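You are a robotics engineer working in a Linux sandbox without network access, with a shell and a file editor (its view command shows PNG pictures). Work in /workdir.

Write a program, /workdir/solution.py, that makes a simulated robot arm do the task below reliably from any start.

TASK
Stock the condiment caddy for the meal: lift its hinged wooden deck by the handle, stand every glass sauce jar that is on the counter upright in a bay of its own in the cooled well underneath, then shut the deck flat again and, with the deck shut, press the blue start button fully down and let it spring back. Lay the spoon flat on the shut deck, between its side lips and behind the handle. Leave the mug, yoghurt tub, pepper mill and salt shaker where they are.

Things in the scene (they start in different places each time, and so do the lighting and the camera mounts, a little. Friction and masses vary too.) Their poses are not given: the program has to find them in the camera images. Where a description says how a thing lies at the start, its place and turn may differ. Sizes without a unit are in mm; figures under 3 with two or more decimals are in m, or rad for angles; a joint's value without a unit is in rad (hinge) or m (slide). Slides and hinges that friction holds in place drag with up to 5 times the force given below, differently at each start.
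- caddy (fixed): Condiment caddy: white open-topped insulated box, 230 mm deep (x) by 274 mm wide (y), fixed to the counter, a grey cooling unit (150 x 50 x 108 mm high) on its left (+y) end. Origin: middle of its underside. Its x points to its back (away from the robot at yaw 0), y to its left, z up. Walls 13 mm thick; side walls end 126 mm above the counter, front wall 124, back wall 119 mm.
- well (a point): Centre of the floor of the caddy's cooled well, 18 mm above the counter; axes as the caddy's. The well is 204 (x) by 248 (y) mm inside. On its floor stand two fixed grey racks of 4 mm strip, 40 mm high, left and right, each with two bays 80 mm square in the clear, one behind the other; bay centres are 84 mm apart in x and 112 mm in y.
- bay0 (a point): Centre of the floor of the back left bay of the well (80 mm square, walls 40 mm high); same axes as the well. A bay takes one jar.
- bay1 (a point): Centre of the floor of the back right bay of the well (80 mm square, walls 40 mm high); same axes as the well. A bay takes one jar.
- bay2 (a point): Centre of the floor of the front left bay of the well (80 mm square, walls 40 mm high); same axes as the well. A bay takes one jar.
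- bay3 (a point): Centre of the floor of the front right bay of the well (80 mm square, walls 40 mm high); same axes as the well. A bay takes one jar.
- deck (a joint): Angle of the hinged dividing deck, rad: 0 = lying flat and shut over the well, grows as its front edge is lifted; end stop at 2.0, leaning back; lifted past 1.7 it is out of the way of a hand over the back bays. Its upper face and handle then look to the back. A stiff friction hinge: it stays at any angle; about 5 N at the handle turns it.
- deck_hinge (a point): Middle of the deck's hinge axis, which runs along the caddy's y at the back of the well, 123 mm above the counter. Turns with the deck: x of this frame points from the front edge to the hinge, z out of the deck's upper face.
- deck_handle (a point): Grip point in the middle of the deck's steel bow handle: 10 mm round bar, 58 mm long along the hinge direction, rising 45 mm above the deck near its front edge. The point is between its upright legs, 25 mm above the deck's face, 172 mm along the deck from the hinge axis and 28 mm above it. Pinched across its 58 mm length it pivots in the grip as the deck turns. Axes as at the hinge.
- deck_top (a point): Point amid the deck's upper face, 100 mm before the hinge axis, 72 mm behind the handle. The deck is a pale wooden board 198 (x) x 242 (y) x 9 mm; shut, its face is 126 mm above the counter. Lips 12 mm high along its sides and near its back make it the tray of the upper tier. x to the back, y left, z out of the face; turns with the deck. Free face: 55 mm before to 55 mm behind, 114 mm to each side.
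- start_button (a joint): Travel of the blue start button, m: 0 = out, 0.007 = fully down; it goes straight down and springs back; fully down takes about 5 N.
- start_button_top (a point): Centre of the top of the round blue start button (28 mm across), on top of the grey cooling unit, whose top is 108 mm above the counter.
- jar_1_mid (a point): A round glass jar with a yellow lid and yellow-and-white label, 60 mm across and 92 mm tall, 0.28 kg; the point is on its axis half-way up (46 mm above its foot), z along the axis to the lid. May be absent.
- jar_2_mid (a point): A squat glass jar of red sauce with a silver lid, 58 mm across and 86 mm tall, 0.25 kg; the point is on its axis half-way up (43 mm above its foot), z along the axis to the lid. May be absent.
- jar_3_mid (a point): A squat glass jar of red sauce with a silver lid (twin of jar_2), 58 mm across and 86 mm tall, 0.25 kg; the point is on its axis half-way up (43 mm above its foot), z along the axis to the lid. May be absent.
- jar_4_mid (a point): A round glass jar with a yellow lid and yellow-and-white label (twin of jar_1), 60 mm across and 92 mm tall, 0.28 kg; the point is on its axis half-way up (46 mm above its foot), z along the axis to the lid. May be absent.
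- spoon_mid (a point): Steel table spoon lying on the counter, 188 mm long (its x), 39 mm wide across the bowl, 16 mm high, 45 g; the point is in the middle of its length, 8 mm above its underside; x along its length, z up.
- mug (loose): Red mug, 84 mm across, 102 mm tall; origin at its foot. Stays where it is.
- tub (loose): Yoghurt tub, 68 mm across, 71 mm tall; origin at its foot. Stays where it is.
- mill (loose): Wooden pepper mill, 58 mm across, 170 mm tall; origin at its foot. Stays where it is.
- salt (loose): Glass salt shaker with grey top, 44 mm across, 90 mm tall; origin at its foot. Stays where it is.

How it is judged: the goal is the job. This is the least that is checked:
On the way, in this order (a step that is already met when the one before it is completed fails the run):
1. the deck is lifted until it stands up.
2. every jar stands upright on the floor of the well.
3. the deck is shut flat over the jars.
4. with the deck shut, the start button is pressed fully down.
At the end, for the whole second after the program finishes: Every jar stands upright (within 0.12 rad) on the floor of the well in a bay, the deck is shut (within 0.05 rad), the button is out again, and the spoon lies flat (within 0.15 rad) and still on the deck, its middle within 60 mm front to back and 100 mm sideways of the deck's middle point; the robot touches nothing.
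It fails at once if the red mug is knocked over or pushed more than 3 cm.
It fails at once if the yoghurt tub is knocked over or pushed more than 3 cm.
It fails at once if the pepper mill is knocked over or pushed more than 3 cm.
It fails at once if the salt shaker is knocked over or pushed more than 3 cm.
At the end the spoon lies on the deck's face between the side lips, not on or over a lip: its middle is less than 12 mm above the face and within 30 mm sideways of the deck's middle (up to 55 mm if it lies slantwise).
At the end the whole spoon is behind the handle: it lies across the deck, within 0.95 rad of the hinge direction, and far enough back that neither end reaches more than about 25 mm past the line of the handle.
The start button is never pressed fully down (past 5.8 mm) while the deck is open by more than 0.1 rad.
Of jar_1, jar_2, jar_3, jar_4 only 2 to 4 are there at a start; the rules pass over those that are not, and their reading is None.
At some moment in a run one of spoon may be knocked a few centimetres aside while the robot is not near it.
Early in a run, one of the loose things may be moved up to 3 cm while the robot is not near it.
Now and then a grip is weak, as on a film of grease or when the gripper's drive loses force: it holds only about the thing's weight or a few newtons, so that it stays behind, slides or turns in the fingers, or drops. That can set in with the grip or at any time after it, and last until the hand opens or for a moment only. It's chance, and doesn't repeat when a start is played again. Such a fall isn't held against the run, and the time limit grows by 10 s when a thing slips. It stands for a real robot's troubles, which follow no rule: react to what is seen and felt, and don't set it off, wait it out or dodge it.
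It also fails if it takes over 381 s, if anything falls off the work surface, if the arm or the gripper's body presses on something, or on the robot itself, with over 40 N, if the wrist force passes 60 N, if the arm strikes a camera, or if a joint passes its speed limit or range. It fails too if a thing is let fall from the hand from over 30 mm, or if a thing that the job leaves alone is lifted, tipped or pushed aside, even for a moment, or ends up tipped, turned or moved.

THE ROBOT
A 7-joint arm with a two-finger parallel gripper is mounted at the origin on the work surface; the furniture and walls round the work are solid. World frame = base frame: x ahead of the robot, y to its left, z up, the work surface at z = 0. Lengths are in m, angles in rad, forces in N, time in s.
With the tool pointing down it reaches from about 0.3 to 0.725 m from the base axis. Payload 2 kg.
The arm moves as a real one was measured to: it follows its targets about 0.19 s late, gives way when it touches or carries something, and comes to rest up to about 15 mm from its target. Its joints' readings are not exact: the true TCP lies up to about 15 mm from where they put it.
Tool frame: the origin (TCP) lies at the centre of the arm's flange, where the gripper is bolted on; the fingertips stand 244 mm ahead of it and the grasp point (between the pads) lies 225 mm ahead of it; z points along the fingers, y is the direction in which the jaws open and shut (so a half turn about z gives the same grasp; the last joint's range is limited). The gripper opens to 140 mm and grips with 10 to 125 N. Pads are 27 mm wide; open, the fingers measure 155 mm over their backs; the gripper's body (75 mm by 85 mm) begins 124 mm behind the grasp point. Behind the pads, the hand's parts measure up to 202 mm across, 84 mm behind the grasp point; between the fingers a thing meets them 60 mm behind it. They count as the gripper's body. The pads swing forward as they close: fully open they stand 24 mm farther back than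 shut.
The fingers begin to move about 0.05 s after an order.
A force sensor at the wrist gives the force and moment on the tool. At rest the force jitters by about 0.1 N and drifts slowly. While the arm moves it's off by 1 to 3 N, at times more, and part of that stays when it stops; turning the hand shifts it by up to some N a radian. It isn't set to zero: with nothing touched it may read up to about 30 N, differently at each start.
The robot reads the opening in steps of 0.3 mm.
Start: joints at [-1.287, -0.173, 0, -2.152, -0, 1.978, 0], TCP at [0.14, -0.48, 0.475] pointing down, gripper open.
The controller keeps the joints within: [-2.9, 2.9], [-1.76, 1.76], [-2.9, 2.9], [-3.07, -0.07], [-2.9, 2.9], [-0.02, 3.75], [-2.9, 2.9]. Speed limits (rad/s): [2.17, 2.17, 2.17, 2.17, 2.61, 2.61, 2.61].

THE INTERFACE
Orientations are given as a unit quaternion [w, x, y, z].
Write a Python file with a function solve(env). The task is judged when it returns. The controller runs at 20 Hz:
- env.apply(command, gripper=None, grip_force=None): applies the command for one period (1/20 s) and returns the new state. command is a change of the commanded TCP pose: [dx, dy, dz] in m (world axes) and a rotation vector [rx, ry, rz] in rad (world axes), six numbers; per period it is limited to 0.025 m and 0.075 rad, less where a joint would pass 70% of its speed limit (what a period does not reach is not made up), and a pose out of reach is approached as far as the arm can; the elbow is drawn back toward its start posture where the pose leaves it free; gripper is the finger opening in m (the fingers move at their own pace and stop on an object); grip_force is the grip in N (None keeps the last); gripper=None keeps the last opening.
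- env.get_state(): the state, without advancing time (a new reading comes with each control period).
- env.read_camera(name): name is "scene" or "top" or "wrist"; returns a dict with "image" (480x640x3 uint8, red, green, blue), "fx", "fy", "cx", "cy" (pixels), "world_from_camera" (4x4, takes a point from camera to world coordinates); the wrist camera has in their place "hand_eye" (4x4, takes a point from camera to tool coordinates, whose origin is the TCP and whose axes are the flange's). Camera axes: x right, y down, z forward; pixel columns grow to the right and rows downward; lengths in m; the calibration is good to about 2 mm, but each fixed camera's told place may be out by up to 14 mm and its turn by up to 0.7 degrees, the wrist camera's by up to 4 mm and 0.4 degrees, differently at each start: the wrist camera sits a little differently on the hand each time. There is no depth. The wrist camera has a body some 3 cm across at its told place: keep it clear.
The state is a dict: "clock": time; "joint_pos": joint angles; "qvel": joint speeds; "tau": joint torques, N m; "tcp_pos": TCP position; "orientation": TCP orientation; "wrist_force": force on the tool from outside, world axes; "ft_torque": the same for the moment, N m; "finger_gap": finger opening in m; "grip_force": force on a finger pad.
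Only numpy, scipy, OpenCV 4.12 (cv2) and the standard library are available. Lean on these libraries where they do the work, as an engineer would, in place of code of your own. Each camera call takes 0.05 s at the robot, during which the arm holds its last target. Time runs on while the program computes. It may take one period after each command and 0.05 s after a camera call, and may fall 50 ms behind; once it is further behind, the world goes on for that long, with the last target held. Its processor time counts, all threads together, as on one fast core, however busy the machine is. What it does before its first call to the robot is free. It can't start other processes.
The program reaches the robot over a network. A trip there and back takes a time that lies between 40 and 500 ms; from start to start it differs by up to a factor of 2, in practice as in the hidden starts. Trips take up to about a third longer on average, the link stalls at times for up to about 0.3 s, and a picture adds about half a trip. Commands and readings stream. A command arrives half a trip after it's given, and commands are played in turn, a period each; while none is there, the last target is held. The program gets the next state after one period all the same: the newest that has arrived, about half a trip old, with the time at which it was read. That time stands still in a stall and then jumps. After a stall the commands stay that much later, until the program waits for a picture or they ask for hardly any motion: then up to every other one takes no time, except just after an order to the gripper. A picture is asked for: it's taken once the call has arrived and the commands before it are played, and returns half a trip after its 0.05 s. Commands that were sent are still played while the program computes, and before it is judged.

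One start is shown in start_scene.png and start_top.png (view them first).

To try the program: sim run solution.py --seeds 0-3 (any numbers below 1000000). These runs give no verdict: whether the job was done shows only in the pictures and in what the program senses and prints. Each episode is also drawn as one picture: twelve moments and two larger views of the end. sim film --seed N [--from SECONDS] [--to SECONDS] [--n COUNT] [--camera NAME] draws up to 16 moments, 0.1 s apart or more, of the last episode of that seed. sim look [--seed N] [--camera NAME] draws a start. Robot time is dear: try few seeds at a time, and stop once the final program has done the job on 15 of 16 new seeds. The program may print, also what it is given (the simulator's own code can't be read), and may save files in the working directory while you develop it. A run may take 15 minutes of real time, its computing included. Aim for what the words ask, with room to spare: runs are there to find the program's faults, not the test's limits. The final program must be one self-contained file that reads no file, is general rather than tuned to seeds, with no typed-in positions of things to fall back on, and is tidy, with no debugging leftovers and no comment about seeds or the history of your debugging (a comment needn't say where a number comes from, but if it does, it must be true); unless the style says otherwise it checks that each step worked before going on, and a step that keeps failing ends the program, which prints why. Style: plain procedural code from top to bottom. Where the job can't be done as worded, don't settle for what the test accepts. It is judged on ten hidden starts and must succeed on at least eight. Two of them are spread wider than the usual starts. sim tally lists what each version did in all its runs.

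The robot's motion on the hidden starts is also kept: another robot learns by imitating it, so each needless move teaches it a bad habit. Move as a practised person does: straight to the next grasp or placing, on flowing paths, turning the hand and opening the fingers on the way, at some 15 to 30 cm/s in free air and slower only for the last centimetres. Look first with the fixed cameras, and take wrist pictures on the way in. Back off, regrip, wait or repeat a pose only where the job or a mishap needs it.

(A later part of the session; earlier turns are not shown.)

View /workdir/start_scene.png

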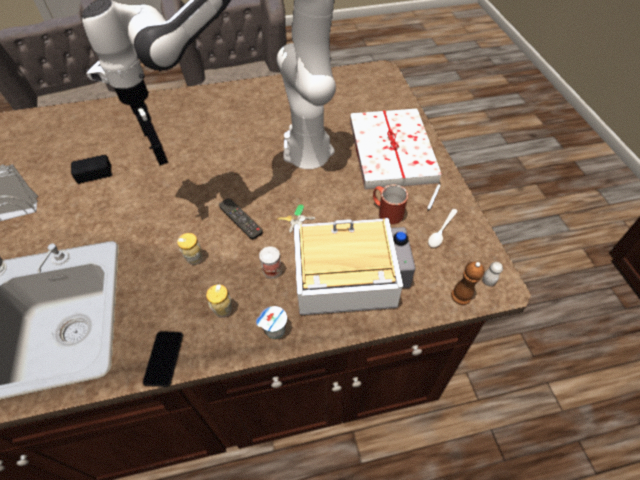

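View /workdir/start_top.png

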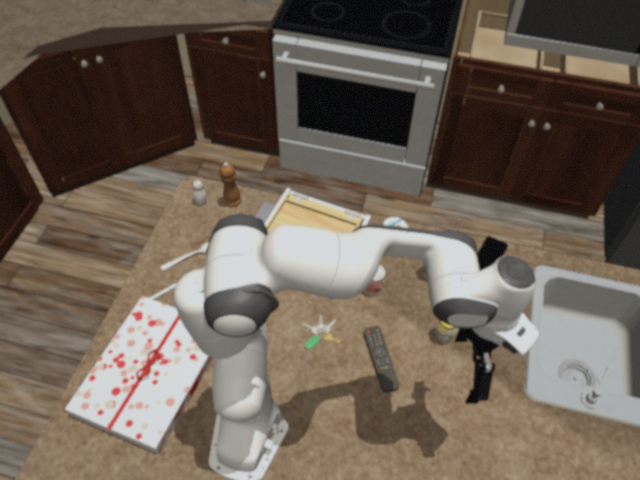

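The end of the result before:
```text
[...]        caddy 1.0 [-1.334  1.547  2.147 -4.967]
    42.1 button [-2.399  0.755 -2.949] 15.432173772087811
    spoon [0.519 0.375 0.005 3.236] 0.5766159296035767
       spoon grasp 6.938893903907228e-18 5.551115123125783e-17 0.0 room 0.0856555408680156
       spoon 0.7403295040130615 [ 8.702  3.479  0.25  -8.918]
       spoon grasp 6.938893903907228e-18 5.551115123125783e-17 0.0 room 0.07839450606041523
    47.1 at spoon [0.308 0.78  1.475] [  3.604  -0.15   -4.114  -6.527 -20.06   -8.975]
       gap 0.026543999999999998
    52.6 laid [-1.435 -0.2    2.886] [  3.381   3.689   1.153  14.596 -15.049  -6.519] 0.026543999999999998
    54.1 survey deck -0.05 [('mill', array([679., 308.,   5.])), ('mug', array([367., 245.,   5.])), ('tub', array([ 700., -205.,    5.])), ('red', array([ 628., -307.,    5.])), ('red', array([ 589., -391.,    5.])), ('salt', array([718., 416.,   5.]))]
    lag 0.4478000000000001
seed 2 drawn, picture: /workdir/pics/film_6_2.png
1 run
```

```bash
cd /workdir; python3 lg.py d/r19300.32.pkl; python3 lg.py d/r19300.32.pkl 3.3 19.8 2
```

```bash
cd /workdir; python3 lg.py d/r19300.32.pkl 32 55 2
```

View /workdir/m.png

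```text
P 3.67 ref [445.2   5.  216.4] at [441.8   7.2 214.4] tilt [-4.4 28. ] trim [ 3.6  0.6 -1.3] F [-0.4 -0.3  0.4] 87.8 0.0 
  3.80 ref [445.8   4.2 215.2] at [442.8   6.9 213.9] tilt [-6.1 29.7] trim [ 4.3  0.1 -0.7] F [-0.2  0.6  0.6] 87.8 0.0 
  3.88 ref [447.8   1.6 210.9] at [443.    7.1 213.9] tilt [-6.2 29.8] trim [ 4.6 -0.2 -0.1] F [-0.4  0.8  0.6] 87.8 0.0 
  4.00 ref [451.5  -3.4 202.7] at [443.1   7.  214.1] tilt [-6.2 27.3] trim [ 4.7 -0.5  0.3] F [-0.1  1.   0.4] 87.8 0.0 
  4.08 ref [455.8  -9.1 191.7] at [443.3   6.3 214.3] tilt [-6.  23.2] trim [ 4.8 -0.6  0.5] F [0.4 0.4 0.2] 87.8 0.0 
  4.18 ref [458.8 -13.2 180.4] at [445.    4.5 213.8] tilt [-3.1 16. ] trim [ 5.1 -0.7  0.5] F [-1.8  1.1  1. ] 87.8 0.0 
  4.29 ref [460.1 -14.9 169.8] at [448.9   1.  210.9] tilt [1.6 9.6] trim [ 5.  -0.6  0.3] F [0.  1.6 0.4] 87.8 0.0 
  4.40 ref [460.4 -15.2 159.9] at [454.3  -4.3 204.5] tilt [5.4 6.1] trim [ 4.6 -0.5 -0.2] F [-0.9  0.9  0.6] 87.8 0.0 
  4.49 ref [460.4 -15.2 151.1] at [458.9  -9.3 195.7] tilt [6.5 5.5] trim [ 3.8 -0.3 -0.7] F [-1.3  1.7  1.3] 87.8 0.0 
  4.59 ref [460.4 -15.2 143.9] at [462.2 -13.4 183.7] tilt [4.1 6.7] trim [ 3.  -0.1 -0.8] F [0.2 0.4 0.4] 87.8 0.0 
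  4.69 ref [460.4 -15.2 138.7] at [463.7 -15.2 171.2] tilt [-0.2  8.2] trim [ 2.5 -0.1 -0.8] F [ 0.  -0.3  1.3] 87.8 0.0 
  4.79 ref [460.4 -15.2 135.6] at [463.8 -15.1 159.8] tilt [-4.4  8.9] trim [ 2.2 -0.2 -0.7] F [ 0.9  1.3 -0.5] 87.8 0.0 
  4.90 ref [460.4 -15.2 134.3] at [462.9 -14.  149.9] tilt [-8.2  8.7] trim [ 1.9 -0.4 -0.8] F [-0.2  0.3 -0.5] 87.8 0.0 
  5.00 ref [460.4 -15.2 133.9] at [462.2 -13.3 143.3] tilt [-9.8  7.7] trim [ 1.8 -0.7 -0.9] F [-0.7  0.7 -1.9] 87.8 0.0 
  5.10 ref [460.4 -15.2 133.9] at [461.6 -13.  138.9] tilt [-9.9  6.3] trim [ 1.6 -1.1 -1. ] F [ 0.4  0.2 -1.1] 87.8 0.0 
  5.19 ref [460.4 -15.2 133.9] at [461.2 -13.  136.6] tilt [-9.1  4.9] trim [ 1.5 -1.5 -1.3] F [ 0.1  0.6 -0.6] 87.8 0.0 
  5.25 ref [460.4 -15.2 133.9] at [461.  -13.2 135.9] tilt [-8.4  4.1] trim [ 1.5 -1.6 -1.4] F [-0.3  0.8  0.2] 87.8 0.0 0.0
  5.28 ref [460.4 -15.2 133.9] at [461.  -13.3 135.6] tilt [-7.9  3.7] trim [ 1.5 -1.6 -1.4] F [-0.4  0.5  0.3] 87.8 0.0 
  5.38 ref [460.4 -15.2 133.9] at [461.  -13.6 135.1] tilt [-6.8  2.8] trim [ 1.5 -1.6 -1.4] F [-0.5  1.1  0. ] 87.8 0.0 
  5.48 ref [460.4 -15.2 133.9] at [461.2 -14.  134.9] tilt [-5.4  2.2] trim [ 1.5 -1.6 -1.4] F [-0.5  1.1  0. ] 79.9 0.0 
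  5.58 ref [460.4 -15.2 133.9] at [461.4 -12.3 134.8] tilt [-4.1  6.1] trim [ 1.5 -1.6 -1.4] F [-2.7  6.7  3.7] 55.9 38.0 
  5.68 ref [460.9 -15.3 137. ] at [461.4 -12.2 134.9] tilt [-3.9  1.8] trim [ 1.5 -1.6 -1.4] F [-0.5  1.1  0.7] 55.6 49.9 
  5.78 ref [462.3 -15.5 144.2] at [461.4 -12.2 134.9] tilt [-3.5  2.8] trim [ 1.5 -1.6 -1.4] F [-0.5  1.9  0.9] 55.6 50.0 
  5.90 ref [465.1 -15.9 155.3] at [461.4 -12.2 134.9] tilt [-3.1  2.6] trim [ 1.5 -1.6 -1.4] F [-0.4  1.6  0.2] 55.6 50.0 
  6.00 ref [470.1 -16.5 170.1] at [461.4 -12.2 135. ] tilt [-2.8  2.6] trim [ 1.5 -1.6 -1.4] F [ 1.   1.5 -3.9] 55.6 50.3 
  6.10 ref [476.8 -17.4 185.2] at [461.5 -12.2 135.1] tilt [-2.7  2.7] trim [ 1.5 -1.6 -1.4] F [ 2.2  1.6 -8. ] 55.3 50.7 
  6.20 ref [484.7 -18.4 199.7] at [461.8 -12.2 135.6] tilt [-2.   2.7] trim [ 1.5 -1.6 -1.4] F [-1.1  1.9 -8.1] 55.3 50.7 
  6.29 ref [493.5 -19.6 213.7] at [462.4 -12.4 138.2] tilt [-4.1  2.7] trim [ 1.5 -1.6 -1.4] F [ -0.5   1.3 -10.4] 55.3 50.9 
  6.38 ref [503.4 -20.9 227. ] at [464.2 -12.8 145.6] tilt [-9.   2.6] trim [ 1.5 -1.6 -1.4] F [ -1.5   2.5 -12.4] 55.3 51.1 
  6.49 ref [514.6 -22.4 239.3] at [468.6 -13.6 159.5] tilt [-13.6   0.4] trim [ 1.5 -1.6 -1.4] F [ -0.9   1.9 -10.5] 55.3 51.1 
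  6.59 ref [527.5 -24.1 249.9] at [475.2 -14.7 175.3] tilt [-12.   -1.4] trim [ 1.5 -1.6 -1.4] F [ -1.1   1.  -11.3] 55.3 51.1 
  6.69 ref [541.8 -26.  258.9] at [483.9 -15.9 191.3] tilt [-6.5 -3.1] trim [ 1.5 -1.6 -1.4] F [ -0.7   1.8 -12.6] 55.3 51.1 
  6.78 ref [556.4 -27.9 267. ] at [491.7 -17.1 203.2] tilt [-2.8 -3.8] trim [ 1.5 -1.6 -1.4] F [ -0.6   2.6 -11.5] 55.3 51.1 
  6.89 ref [572.1 -30.  272.9] at [503.  -18.7 217.5] tilt [-1.1 -3.2] trim [ 1.5 -1.6 -1.4] F [-2.1  1.5 -9. ] 55.3 51.0 
  6.97 ref [587.9 -32.1 278.2] at [511.4 -19.8 226.4] tilt [-2.4 -2.1] trim [ 1.5 -1.6 -1.4] F [-4.5  1.1 -9.7] 55.3 50.9 
  7.09 ref [604.3 -34.3 281.6] at [524.1 -21.6 237.8] tilt [-5.9 -0.1] trim [ 1.5 -1.6 -1.4] F [-5.   2.  -7.9] 55.3 50.8 
  7.17 ref [620.9 -36.5 283.6] at [533.8 -22.9 245.1] tilt [-8.7  1.2] trim [ 1.5 -1.6 -1.4] F [-5.1  2.2 -6.9] 55.3 50.7 
  7.29 ref [637.6 -38.7 284.1] at [548.6 -24.9 254.4] tilt [-12.5   2.7] trim [ 1.5 -1.6 -1.4] F [-6.8  1.2 -5. ] 55.3 50.6 
  7.38 ref [654.3 -40.9 282.5] at [561.4 -26.6 260.9] tilt [-14.2   3.6] trim [ 1.5 -1.6 -1.4] F [-8.3  2.4 -4. ] 55.0 50.4 
  7.48 ref [670.8 -43.1 280. ] at [576.5 -28.6 267. ] tilt [-14.    4.2] trim [ 1.5 -1.6 -1.4] F [-7.1  1.6 -3.3] 55.0 50.3 
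  7.58 ref [686.9 -45.2 274.7] at [592.5 -30.7 271.7] tilt [-11.8   4.4] trim [ 1.5 -1.6 -1.4] F [-6.9  1.5 -0.3] 55.0 50.1 
  7.70 ref [698.9 -46.8 269.4] at [611.9 -33.2 275.3] tilt [-6.8  4.5] trim [ 1.5 -1.6 -1.4] F [-7.5  2.6 -0.8] 55.0 49.9 
  7.79 ref [706.5 -47.8 265.8] at [627.5 -35.2 276.7] tilt [-2.5  4.5] trim [ 1.5 -1.6 -1.4] F [-8.5  2.7  0.7] 55.0 49.8 
  7.88 ref [711.4 -48.5 262.9] at [643.2 -37.2 276.7] tilt [2.1 4.6] trim [ 1.5 -1.6 -1.4] F [-8.1  0.5  3.1] 55.0 49.7 
  7.99 ref [714.5 -48.9 260.8] at [661.6 -39.5 274.9] tilt [7.8 4.7] trim [ 1.5 -1.6 -1.4] F [-7.5  2.8  5. ] 55.0 49.5 
  8.09 ref [716.2 -49.1 259.6] at [676.5 -41.4 272. ] tilt [12.8  4.8] trim [ 1.5 -1.6 -1.4] F [-5.8  2.2  6.9] 55.0 49.4 
  8.19 ref [716.4 -49.1 258.9] at [687.8 -42.8 268.9] tilt [15.9  4.7] trim [ 1.5 -1.6 -1.4] F [-4.3  1.   5.5] 55.0 49.3 
  8.29 ref [712.8 -48.3 259.9] at [696.5 -43.9 266. ] tilt [20.6  4. ] trim [ 1.5 -1.6 -1.4] F [-5.2  1.8  5.1] 55.0 49.3 
  8.39 ref [700.2 -45.2 264.6] at [702.  -44.6 263.9] tilt [24.1  3.2] trim [ 1.5 -1.6 -1.4] F [-4.1  1.3  4.4] 55.0 49.3 
  8.48 ref [693.2 -43.5 267.1] at [704.6 -44.9 262.9] tilt [25.2  2.3] trim [ 1.5 -1.6 -1.4] F [-4.   0.6  4.8] 55.0 49.3 
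  8.55 ref [693.2 -43.5 267.1] at [705.2 -45.  262.6] tilt [23.9  1.8] trim [ 1.5 -1.6 -1.4] F [-4.2  0.9  4.7] 55.0 49.4 0.088
P 9.07 ref [693.2 -43.5 267.2] at [703.5 -42.6 263.4] tilt [20.1 -1.3] trim [ 1.5 -1.6 -1.4] F [-0.4  0.6  0.3] 87.8 0.0 0.082
  9.18 ref [693.2 -43.5 268.7] at [703.3 -42.7 263.9] tilt [20.5 -1.5] trim [-1.3 -1.8 -0.4] F [-0.   0.5 -0.1] 87.8 0.0 
  9.28 ref [693.2 -43.5 274.2] at [703.2 -42.9 264. ] tilt [20.4 -1.7] trim [-3.3 -2.   0.2] F [-0.1  0.2 -0.3] 84.1 0.0 
  9.38 ref [693.2 -43.5 284.7] at [703.1 -43.1 263.9] tilt [20.2 -1.9] trim [-4.7 -2.   0.7] F [-0.2  0.5 -0. ] 82.2 0.0 
  9.48 ref [693.2 -43.5 299.2] at [703.1 -43.6 264.4] tilt [20.9 -2.7] trim [-5.7 -2.   1.1] F [-0.3  0.7 -0.3] 81.8 0.0 
  9.57 ref [692.6 -44.7 314.2] at [701.9 -44.  266. ] tilt [19.7 -3.6] trim [-6.6 -1.8  1.3] F [ 0.7  0.2 -0.4] 81.8 0.0 
  9.62 ref [689.4 -50.4 326. ] at [700.2 -44.2 267.7] tilt [17.3 -4.1] trim [-7.2 -1.6  1.5] F [-0.4  0.3 -1.1] 81.8 0.0 
  9.77 ref [682.1 -63.6 332.2] at [693.8 -44.6 280.8] tilt [ 7.7 -5.5] trim [-7.2 -1.6  1.5] F [-0.4 -0.1 -1.6] 81.8 0.0 
  9.88 ref [670.9 -83.8 333.1] at [693.  -45.2 296.9] tilt [16.1 -7.2] trim [-6.4 -1.4  1.3] F [-0.6  1.2 -0. ] 81.8 0.0 
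  9.97 ref [ 657.7 -107.6  331.4] at [692.5 -46.3 310.3] tilt [28.  -9.2] trim [-6.1 -1.   1.5] F [ 0.3 -0.1  1.6] 81.8 0.0 
  10.07 ref [ 644.2 -132.   329.2] at [689.9 -50.  320.9] tilt [ 34.2 -12.8] trim [-6.1 -0.8  2. ] F [0.  0.9 0.9] 81.8 0.0 
  10.18 ref [ 630.7 -156.4  327. ] at [683.3 -59.4 328.3] tilt [ 28.6 -18.4] trim [-6.  -0.5  2.4] F [-0.1  2.   1. ] 81.8 0.0 
  10.28 ref [ 617.1 -180.8  324.7] at [674.7 -76.8 332. ] tilt [ 15.8 -23.4] trim [-6.2 -1.1  2.8] F [-0.2  1.1  0.3] 81.8 0.0 
  10.38 ref [ 603.6 -204.5  321.3] at [ 666.6 -104.4  332.7] tilt [  8.7 -29.1] trim [-6.8 -1.1  2.5] F [-0.5  1.7  1. ] 81.8 0.0 
  10.47 ref [ 589.9 -226.1  314.1] at [ 654.7 -130.8  330.8] tilt [ -4.1 -31.9] trim [-8.5 -0.4  1.9] F [-0.6  0.4 -0.5] 81.8 0.0 
  10.58 ref [ 576.1 -244.6  301.6] at [ 637.2 -160.6  328.4] tilt [-19.8 -29.7] trim [-9.9  0.6  1.6] F [ 0.8  0.5 -0.4] 81.8 0.0 
  10.68 ref [ 562.1 -260.6  284.6] at [ 623.1 -184.5  327.1] tilt [-25.9 -26.2] trim [-10.5   1.5   1.4] F [ 1.   1.6 -1.2] 81.8 0.0 
  10.78 ref [ 548.1 -275.5  265.6] at [ 607.9 -209.   324.9] tilt [-28.8 -21.7] trim [-10.9   1.8   1. ] F [0.6 0.5 0.4] 81.8 0.0 
  10.87 ref [ 534.1 -290.2  246.4] at [ 594.5 -229.5  320.2] tilt [-28.8 -17.2] trim [-11.2   2.    0.1] F [-0.5 -0.8  1.4] 81.8 0.0 
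  10.97 ref [ 520.1 -305.   227.1] at [ 579.6 -251.   309.4] tilt [-25.4 -12.5] trim [-11.4   2.9  -1.1] F [0.  1.  1.9] 81.8 0.0 
  11.07 ref [ 506.3 -319.4  208.3] at [ 567.3 -266.7  295.3] tilt [-21.6  -9.2] trim [-11.6   4.5  -2.3] F [-1.6 -0.2  2.5] 81.8 0.0 
  11.18 ref [ 494.5 -331.8  192. ] at [ 550.8 -284.   272.7] tilt [-18.5  -5.1] trim [-11.8   6.3  -3. ] F [-0.1  0.1  0.4] 81.8 0.0 
  11.28 ref [ 486.5 -340.2  181.1] at [ 535.6 -297.9  251.2] tilt [-17.4  -1.7] trim [-12.    7.6  -3.5] F [-2.   1.4  0.9] 81.8 0.0 
  11.38 ref [ 482.9 -344.   176.2] at [ 521.2 -310.   231.2] tilt [-17.    1.2] trim [-12.1   8.1  -3.6] F [-0.3 -2.  -0.4] 81.8 0.0 
  11.48 ref [ 482.1 -344.8  175. ] at [ 504.2 -323.3  208.4] tilt [-17.1   4.5] trim [-12.1   7.8  -3.9] F [-0.8  0.8 -0.3] 81.8 0.0 
  11.58 ref [ 482.1 -344.9  175. ] at [ 489.8 -333.4  189.8] tilt [-17.4   7.6] trim [-11.6   7.5  -3.9] F [ 0.1 -0.4 -2.4] 81.8 0.0 
  11.68 ref [ 482.1 -344.9  175. ] at [ 479.2 -339.7  176.8] tilt [-17.7  10.5] trim [-11.    6.7  -4. ] F [-2.  -0.5 -2.2] 81.8 0.0 
P 12.12 ref [ 482.1 -344.9  174.9] at [ 470.7 -342.3  169.3] tilt [-5.7  9.2] trim [-10.5   6.4  -3.9] F [ 0.1  0.7 -0.5] 81.8 0.0 
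  12.17 ref [ 481.9 -344.9  174.4] at [ 470.9 -342.1  169.8] tilt [-4.9  8.9] trim [-8.9  6.1 -3. ] F [ 0.1  1.3 -0.6] 81.8 0.0 
  12.26 ref [ 480.7 -345.1  170.6] at [ 471.  -341.9  170.2] tilt [-4.2  8.6] trim [-6.4  5.5 -1.9] F [-0.1  0.4  0. ] 81.8 0.0 
  12.34 ref [ 477.6 -345.6  161.1] at [ 470.9 -341.9  170.1] tilt [-4.1  8.6] trim [-4.6  5.  -1.1] F [-0.1  0.6 -0.2] 81.8 0.0 
  12.46 ref [ 473.2 -346.3  146.2] at [ 471.4 -342.1  170. ] tilt [-2.6  7.7] trim [-3.3  4.7 -0.6] F [ 0.2  0.2 -0.1] 81.8 0.0 
  12.57 ref [ 469.3 -346.9  128.8] at [ 472.7 -342.3  169.9] tilt [0.7 5.9] trim [-2.   4.2 -0.5] F [0.2 0.5 0.1] 81.8 0.0 
  12.66 ref [ 467.2 -347.2  111.8] at [ 473.3 -342.8  167.4] tilt [4.5 3.4] trim [-1.3  3.8 -1.2] F [0.4 0.1 1.5] 81.8 0.0 
  12.77 ref [ 466.6 -347.3   95.6] at [ 471.8 -343.3  159.2] tilt [8.4 0.5] trim [-0.9  3.5 -1.7] F [0.4 1.  1.3] 81.8 0.0 
  12.86 ref [ 466.5 -347.3   80.4] at [ 469.2 -344.   147.9] tilt [ 9.9 -1.3] trim [-0.6  3.2 -2.1] F [-0.2  2.6  1.4] 81.8 0.0 
  12.97 ref [ 466.5 -347.3   67.6] at [ 466.  -344.9  130.4] tilt [10.2 -2.8] trim [-0.3  3.  -2. ] F [-0.  -0.1  0.5] 81.8 0.0 
  13.07 ref [ 466.5 -347.3   58.7] at [ 463.7 -345.2  112.2] tilt [ 8.4 -2.6] trim [ 0.1  2.8 -2. ] F [-0.2  0.8 -0.5] 81.8 0.0 
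  13.16 ref [ 466.5 -347.3   54.2] at [ 462.6 -345.    96. ] tilt [ 5.8 -1.7] trim [ 0.7  2.5 -2. ] F [ 1.   0.4 -0. ] 81.8 0.0 
  13.26 ref [ 466.5 -347.3   52.6] at [ 462.3 -344.6   80. ] tilt [ 2.7 -0.3] trim [ 1.4  2.1 -2. ] F [-0.1  3.3 -0. ] 81.8 0.0 
  13.37 ref [ 466.5 -347.3   52.4] at [ 462.4 -344.3   66.1] tilt [-0.6  1.4] trim [ 2.1  1.6 -2.1] F [ 0.2  0.8 -1.1] 81.8 0.0 
  13.45 ref [ 466.5 -347.3   52.4] at [ 462.8 -344.3   58.4] tilt [-2.7  2.4] trim [ 2.5  1.1 -2.2] F [-0.8  0.5 -0.6] 81.8 0.0 
  13.55 ref [ 466.5 -347.3   52.4] at [ 463.  -344.4   52.9] tilt [-4.1  3.2] trim [ 2.9  0.7 -2.2] F [-0.6  0.9 -0.7] 81.8 0.0 
  13.66 ref [ 466.5 -347.3   52.4] at [ 463.3 -344.4   50.8] tilt [-4.   3.8] trim [ 3.4  0.3 -1.9] F [ 0.2  0.9 -0.2] 81.8 0.0 
  13.76 ref [ 466.5 -347.3   52.4] at [ 463.7 -344.6   50.8] tilt [-2.6  3.6] trim [ 3.8 -0.  -1.5] F [ 0.1  0.6 -0.4] 81.8 0.0 
  13.87 ref [ 466.5 -347.3   52.4] at [ 464.1 -344.8   50.9] tilt [-1.2  3.5] trim [ 4.1 -0.4 -1.2] F [ 0.2  0.6 -0.3] 81.8 0.0 0.0
  13.97 ref [ 466.5 -347.3   52.4] at [ 464.4 -345.    50.9] tilt [0.1 3.5] trim [ 4.1 -0.4 -1.2] F [0.1 0.8 0.1] 81.8 0.0 
  14.05 ref [ 466.5 -347.3   52.4] at [ 464.6 -345.    51. ] tilt [0.9 3.6] trim [ 4.1 -0.4 -1.2] F [ 0.3  0.8 -0. ] 81.8 0.0 
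  14.17 ref [ 466.5 -347.3   52.4] at [ 464.9 -345.    51. ] tilt [1.9 3.8] trim [ 4.1 -0.4 -1.2] F [ 0.3  0.7 -0.1] 59.7 0.1 
  14.26 ref [ 466.5 -347.3   52.5] at [ 465.7 -346.3   52. ] tilt [4.5 2.2] trim [ 4.1 -0.4 -1.2] F [-0.3  1.  -2.2] 55.3 45.1 
  14.37 ref [ 466.5 -347.3   54.8] at [ 465.8 -346.1   51.5] tilt [4.5 3. ] trim [ 4.3 -0.7 -1. ] F [-0.1 -0.9  0. ] 54.7 45.0 
  14.46 ref [ 466.5 -347.3   62.9] at [ 466.1 -346.4   51.6] tilt [5.7 2.6] trim [ 4.4 -0.9 -0.8] F [-0.2  0.4  0.1] 54.7 45.0 
  14.56 ref [ 466.5 -347.3   78.8] at [ 466.1 -346.4   51.6] tilt [6. 3.] trim [ 4.5 -1.  -0.7] F [-0.1  0.1 -0. ] 54.7 45.0 
  14.65 ref [ 466.5 -347.3  100.5] at [ 466.2 -346.5   51.7] tilt [6.4 3.2] trim [ 4.5 -1.  -0.6] F [-0.3  0.2 -0.8] 54.7 45.0 
  14.76 ref [ 466.5 -347.3  124.4] at [ 467.1 -346.7   52.3] tilt [7.9 2.8] trim [ 4.4 -1.1 -0.4] F [-0.7  1.  -2.6] 54.7 45.1 
  14.87 ref [ 466.5 -347.3  148.4] at [ 470.6 -347.9   56.2] tilt [13.4 -0.3] trim [ 4.  -1.1  0. ] F [ 0.1  0.5 -4. ] 54.7 45.1 
  14.97 ref [ 467.1 -345.8  171. ] at [ 473.2 -348.3   67.4] tilt [14.4  1. ] trim [ 2.8 -0.8  0.2] F [-1.9 -0.2 -2.9] 54.7 45.1 
  15.07 ref [ 469.7 -339.3  189. ] at [ 475.1 -348.5   87.3] tilt [14.5  4.2] trim [ 1.3 -0.5  0.3] F [-0.8 -0.2 -2.4] 54.7 45.1 
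  15.17 ref [ 475.4 -324.7  199.5] at [ 476.6 -348.5  113.2] tilt [16.6  6.5] trim [-0.3 -0.3  0.4] F [-1.   1.4 -3.1] 54.7 45.1 
  15.26 ref [ 484.  -302.8  203.4] at [ 477.1 -347.8  138.6] tilt [19.3  8.2] trim [-1.9 -0.3  0.2] F [-2.6  1.3 -2.4] 54.7 45.2 
  15.35 ref [ 494.  -277.3  203.9] at [ 477.3 -345.4  162.2] tilt [22.3  9.5] trim [-3.1 -0.5  0.2] F [-1.2  0.6  0.4] 54.7 45.2 
  15.46 ref [ 504.2 -251.2  203.9] at [ 478.8 -338.1  183.8] tilt [25.9 10.4] trim [-4.3 -1.1  0.7] F [-1.6 -0.8  0. ] 54.7 45.2 
  15.57 ref [ 514.5 -225.2  203.9] at [ 483.7 -323.2  196.2] tilt [26.6 10.8] trim [-5.2 -1.3  1.7] F [-1.9 -0.1  0.1] 54.7 45.2 
  15.67 ref [ 524.7 -199.1  203.9] at [ 493.1 -302.3  200.9] tilt [24.5 11.2] trim [-6.  -0.5  2.3] F [ 0.5  0.5 -1. ] 54.7 45.2 
  15.77 ref [ 534.9 -173.   203.9] at [ 504.7 -275.8  200.8] tilt [20.3 11.9] trim [-7.1  0.5  2.4] F [0.3 2.3 0.2] 54.7 45.2 
  15.84 ref [ 545.1 -147.   203.9] at [ 512.9 -254.2  199.5] tilt [15.5 12.7] trim [-8.6  1.   2.8] F [-0.2  0.8 -1.1] 54.7 45.1 
  15.96 ref [ 554.8 -122.3  203.9] at [ 524.5 -220.5  198.1] tilt [ 7.8 13.5] trim [-9.8  1.1  3.6] F [ 2.7  0.7 -1.4] 54.7 45.1 
  16.06 ref [ 562.5 -102.6  203.9] at [ 533.5 -192.5  198.1] tilt [ 3.3 13.2] trim [-10.4   1.2   4.7] F [ 0.4  1.5 -2.2] 54.7 45.1 
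  16.17 ref [567.1 -91.  203.9] at [ 542.5 -162.7  198.6] tilt [ 0.5 12.2] trim [-10.6   1.5   5.7] F [-1.2  0.9 -3.1] 54.7 45.2 
  16.26 ref [568.8 -86.7 203.9] at [ 549.1 -138.2  198.7] tilt [-0.6 10.8] trim [-10.5   1.3   6.3] F [-0.2  1.  -2.8] 54.7 45.2 
  16.35 ref [569.  -86.1 203.9] at [ 554.4 -115.3  198.7] tilt [-1.4  8.8] trim [-9.7  1.6  6.8] F [ 1.8  1.2 -0.6] 54.7 45.2 
  16.44 ref [569.  -86.1 203.9] at [558.2 -96.3 199.1] tilt [-1.8  6.3] trim [-8.7  1.1  7.4] F [ 0.2  2.5 -2.7] 54.7 45.1 
P 16.79 ref [569.  -86.1 203.8] at [562.8 -78.8 203.1] tilt [-0.  -1.1] trim [-7.4  0.2  8. ] F [-0.5  0.3 -2.5] 54.7 45.2 
  16.98 ref [568.9 -86.1 202.1] at [563.1 -82.3 204.6] tilt [ 1.  -2.3] trim [-6.6 -0.3  8. ] F [-0.3  0.3 -2.5] 54.7 45.1 
  17.11 ref [568.6 -86.3 196. ] at [563.1 -82.6 204.6] tilt [ 1.  -2.3] trim [-5.4 -1.   8. ] F [-0.3  0.6 -2.6] 54.7 45.1 
  17.20 ref [568.  -86.7 184.1] at [563.1 -82.5 204.7] tilt [ 1.1 -2.4] trim [-4.5 -1.5  8. ] F [-0.3  0.6 -2.5] 54.7 45.1 
  17.31 ref [567.3 -87.1 168. ] at [563.1 -82.7 204.6] tilt [ 1.  -2.5] trim [-3.8 -2.   8. ] F [-0.2  0.8 -2.1] 54.7 45.1 
  17.39 ref [566.5 -87.6 151.3] at [562.9 -83.1 203.7] tilt [-0.6 -2.4] trim [-3.1 -2.3  8. ] F [-0.4  1.  -1.6] 54.7 45.1 
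  17.50 ref [566.  -87.8 136.4] at [561.7 -83.8 199.3] tilt [-8.3 -1.1] trim [-2.3 -2.5  8. ] F [ 0.3  0.2 -2.1] 54.7 45.2 
  17.60 ref [565.8 -88.  123.6] at [560.7 -84.7 190.2] tilt [-17.3   0.9] trim [-1.2 -2.7  8. ] F [0.9 0.5 0.1] 54.7 45.2 
  17.70 ref [565.7 -88.  112.2] at [561.5 -85.8 175.4] tilt [-19.7   1.9] trim [-0.2 -2.8  8. ] F [ 0.1 -0.2 -2.3] 54.7 45.2 
  17.81 ref [565.7 -88.  101.3] at [561.8 -86.9 156.1] tilt [-22.2   3. ] trim [ 0.3 -2.8  8. ] F [ 0.4  1.1 -2.2] 54.7 45.1 
  17.90 ref [565.7 -88.   90.9] at [561.9 -87.3 140.5] tilt [-23.6   3.7] trim [ 0.6 -2.8  8. ] F [-0.9 -0.4 -2.6] 54.7 45.1 
  18.00 ref [565.7 -88.   82. ] at [562.5 -87.5 126.1] tilt [-22.7   4. ] trim [ 0.9 -2.8  8. ] F [-0.5  0.2 -2.4] 54.7 45.1 
  18.11 ref [565.7 -88.   75. ] at [563.3 -87.5 113.6] tilt [-19.5   3.7] trim [ 1.  -2.9  8. ] F [ 0.1  1.4 -2.5] 54.7 45.1 
  18.20 ref [565.7 -88.   69.9] at [563.9 -87.4 104.3] tilt [-16.1   3.1] trim [ 1.3 -3.   8. ] F [ 0.4 -0.  -1.9] 54.7 45.1 
  18.29 ref [565.7 -88.   66.3] at [564.1 -87.3  95.8] tilt [-13.2   2.5] trim [ 1.5 -3.1  8. ] F [ 0.1  1.3 -2. ] 54.7 45.1 
  18.40 ref [565.7 -88.   64.4] at [564.  -87.3  86.8] tilt [-10.9   1.9] trim [ 1.7 -3.2  8. ] F [-0.2  0.4 -2.6] 54.7 45.1 
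  18.50 ref [565.7 -88.   63.7] at [563.9 -87.4  80. ] tilt [-9.5  1.4] trim [ 1.9 -3.3  8. ] F [ 0.2  1.9 -3. ] 54.7 45.1 
  18.60 ref [565.7 -88.   63.7] at [563.9 -87.4  75. ] tilt [-8.5  1.2] trim [ 2.2 -3.4  8. ] F [-0.3  0.8 -3.2] 54.7 45.1 
  18.70 ref [565.7 -88.   63.7] at [564.  -87.6  71.7] tilt [-7.8  0.9] trim [ 2.4 -3.4  8. ] F [-0.   0.1 -1.9] 54.7 45.1 
  18.80 ref [565.7 -88.   63.7] at [564.2 -87.8  70.1] tilt [-7.2  0.4] trim [ 2.6 -3.4  8. ] F [-0.   1.  -2.2] 54.7 45.1 
  18.90 ref [565.7 -88.   63.7] at [564.4 -87.9  69.8] tilt [-6.6 -0.3] trim [ 2.8 -3.4  8. ] F [-0.3  1.  -1.7] 54.7 45.2 0.078
P 19.57 ref [565.7 -88.   63.8] at [567.2 -88.9  70.4] tilt [ 1.1 -3.8] trim [ 2.8 -3.4  8. ] F [-0.1  1.1 -0.1] 78.1 0.0 0.082
  19.62 ref [565.7 -88.   64.4] at [567.2 -88.9  70.4] tilt [ 1.1 -3.8] trim [ 2.6 -3.3  7. ] F [-0.3  0.8 -0.1] 78.1 0.0 
  19.71 ref [565.7 -88.   68.7] at [567.2 -88.9  70.4] tilt [ 1.1 -3.8] trim [ 2.3 -3.1  5.4] F [-0.1  0.7  0.1] 78.1 0.0 
  19.80 ref [565.7 -88.   79.7] at [567.2 -88.9  70.4] tilt [ 1.1 -3.8] trim [ 2.  -2.9  4.3] F [-0.2  0.9  0.3] 81.8 0.0
```

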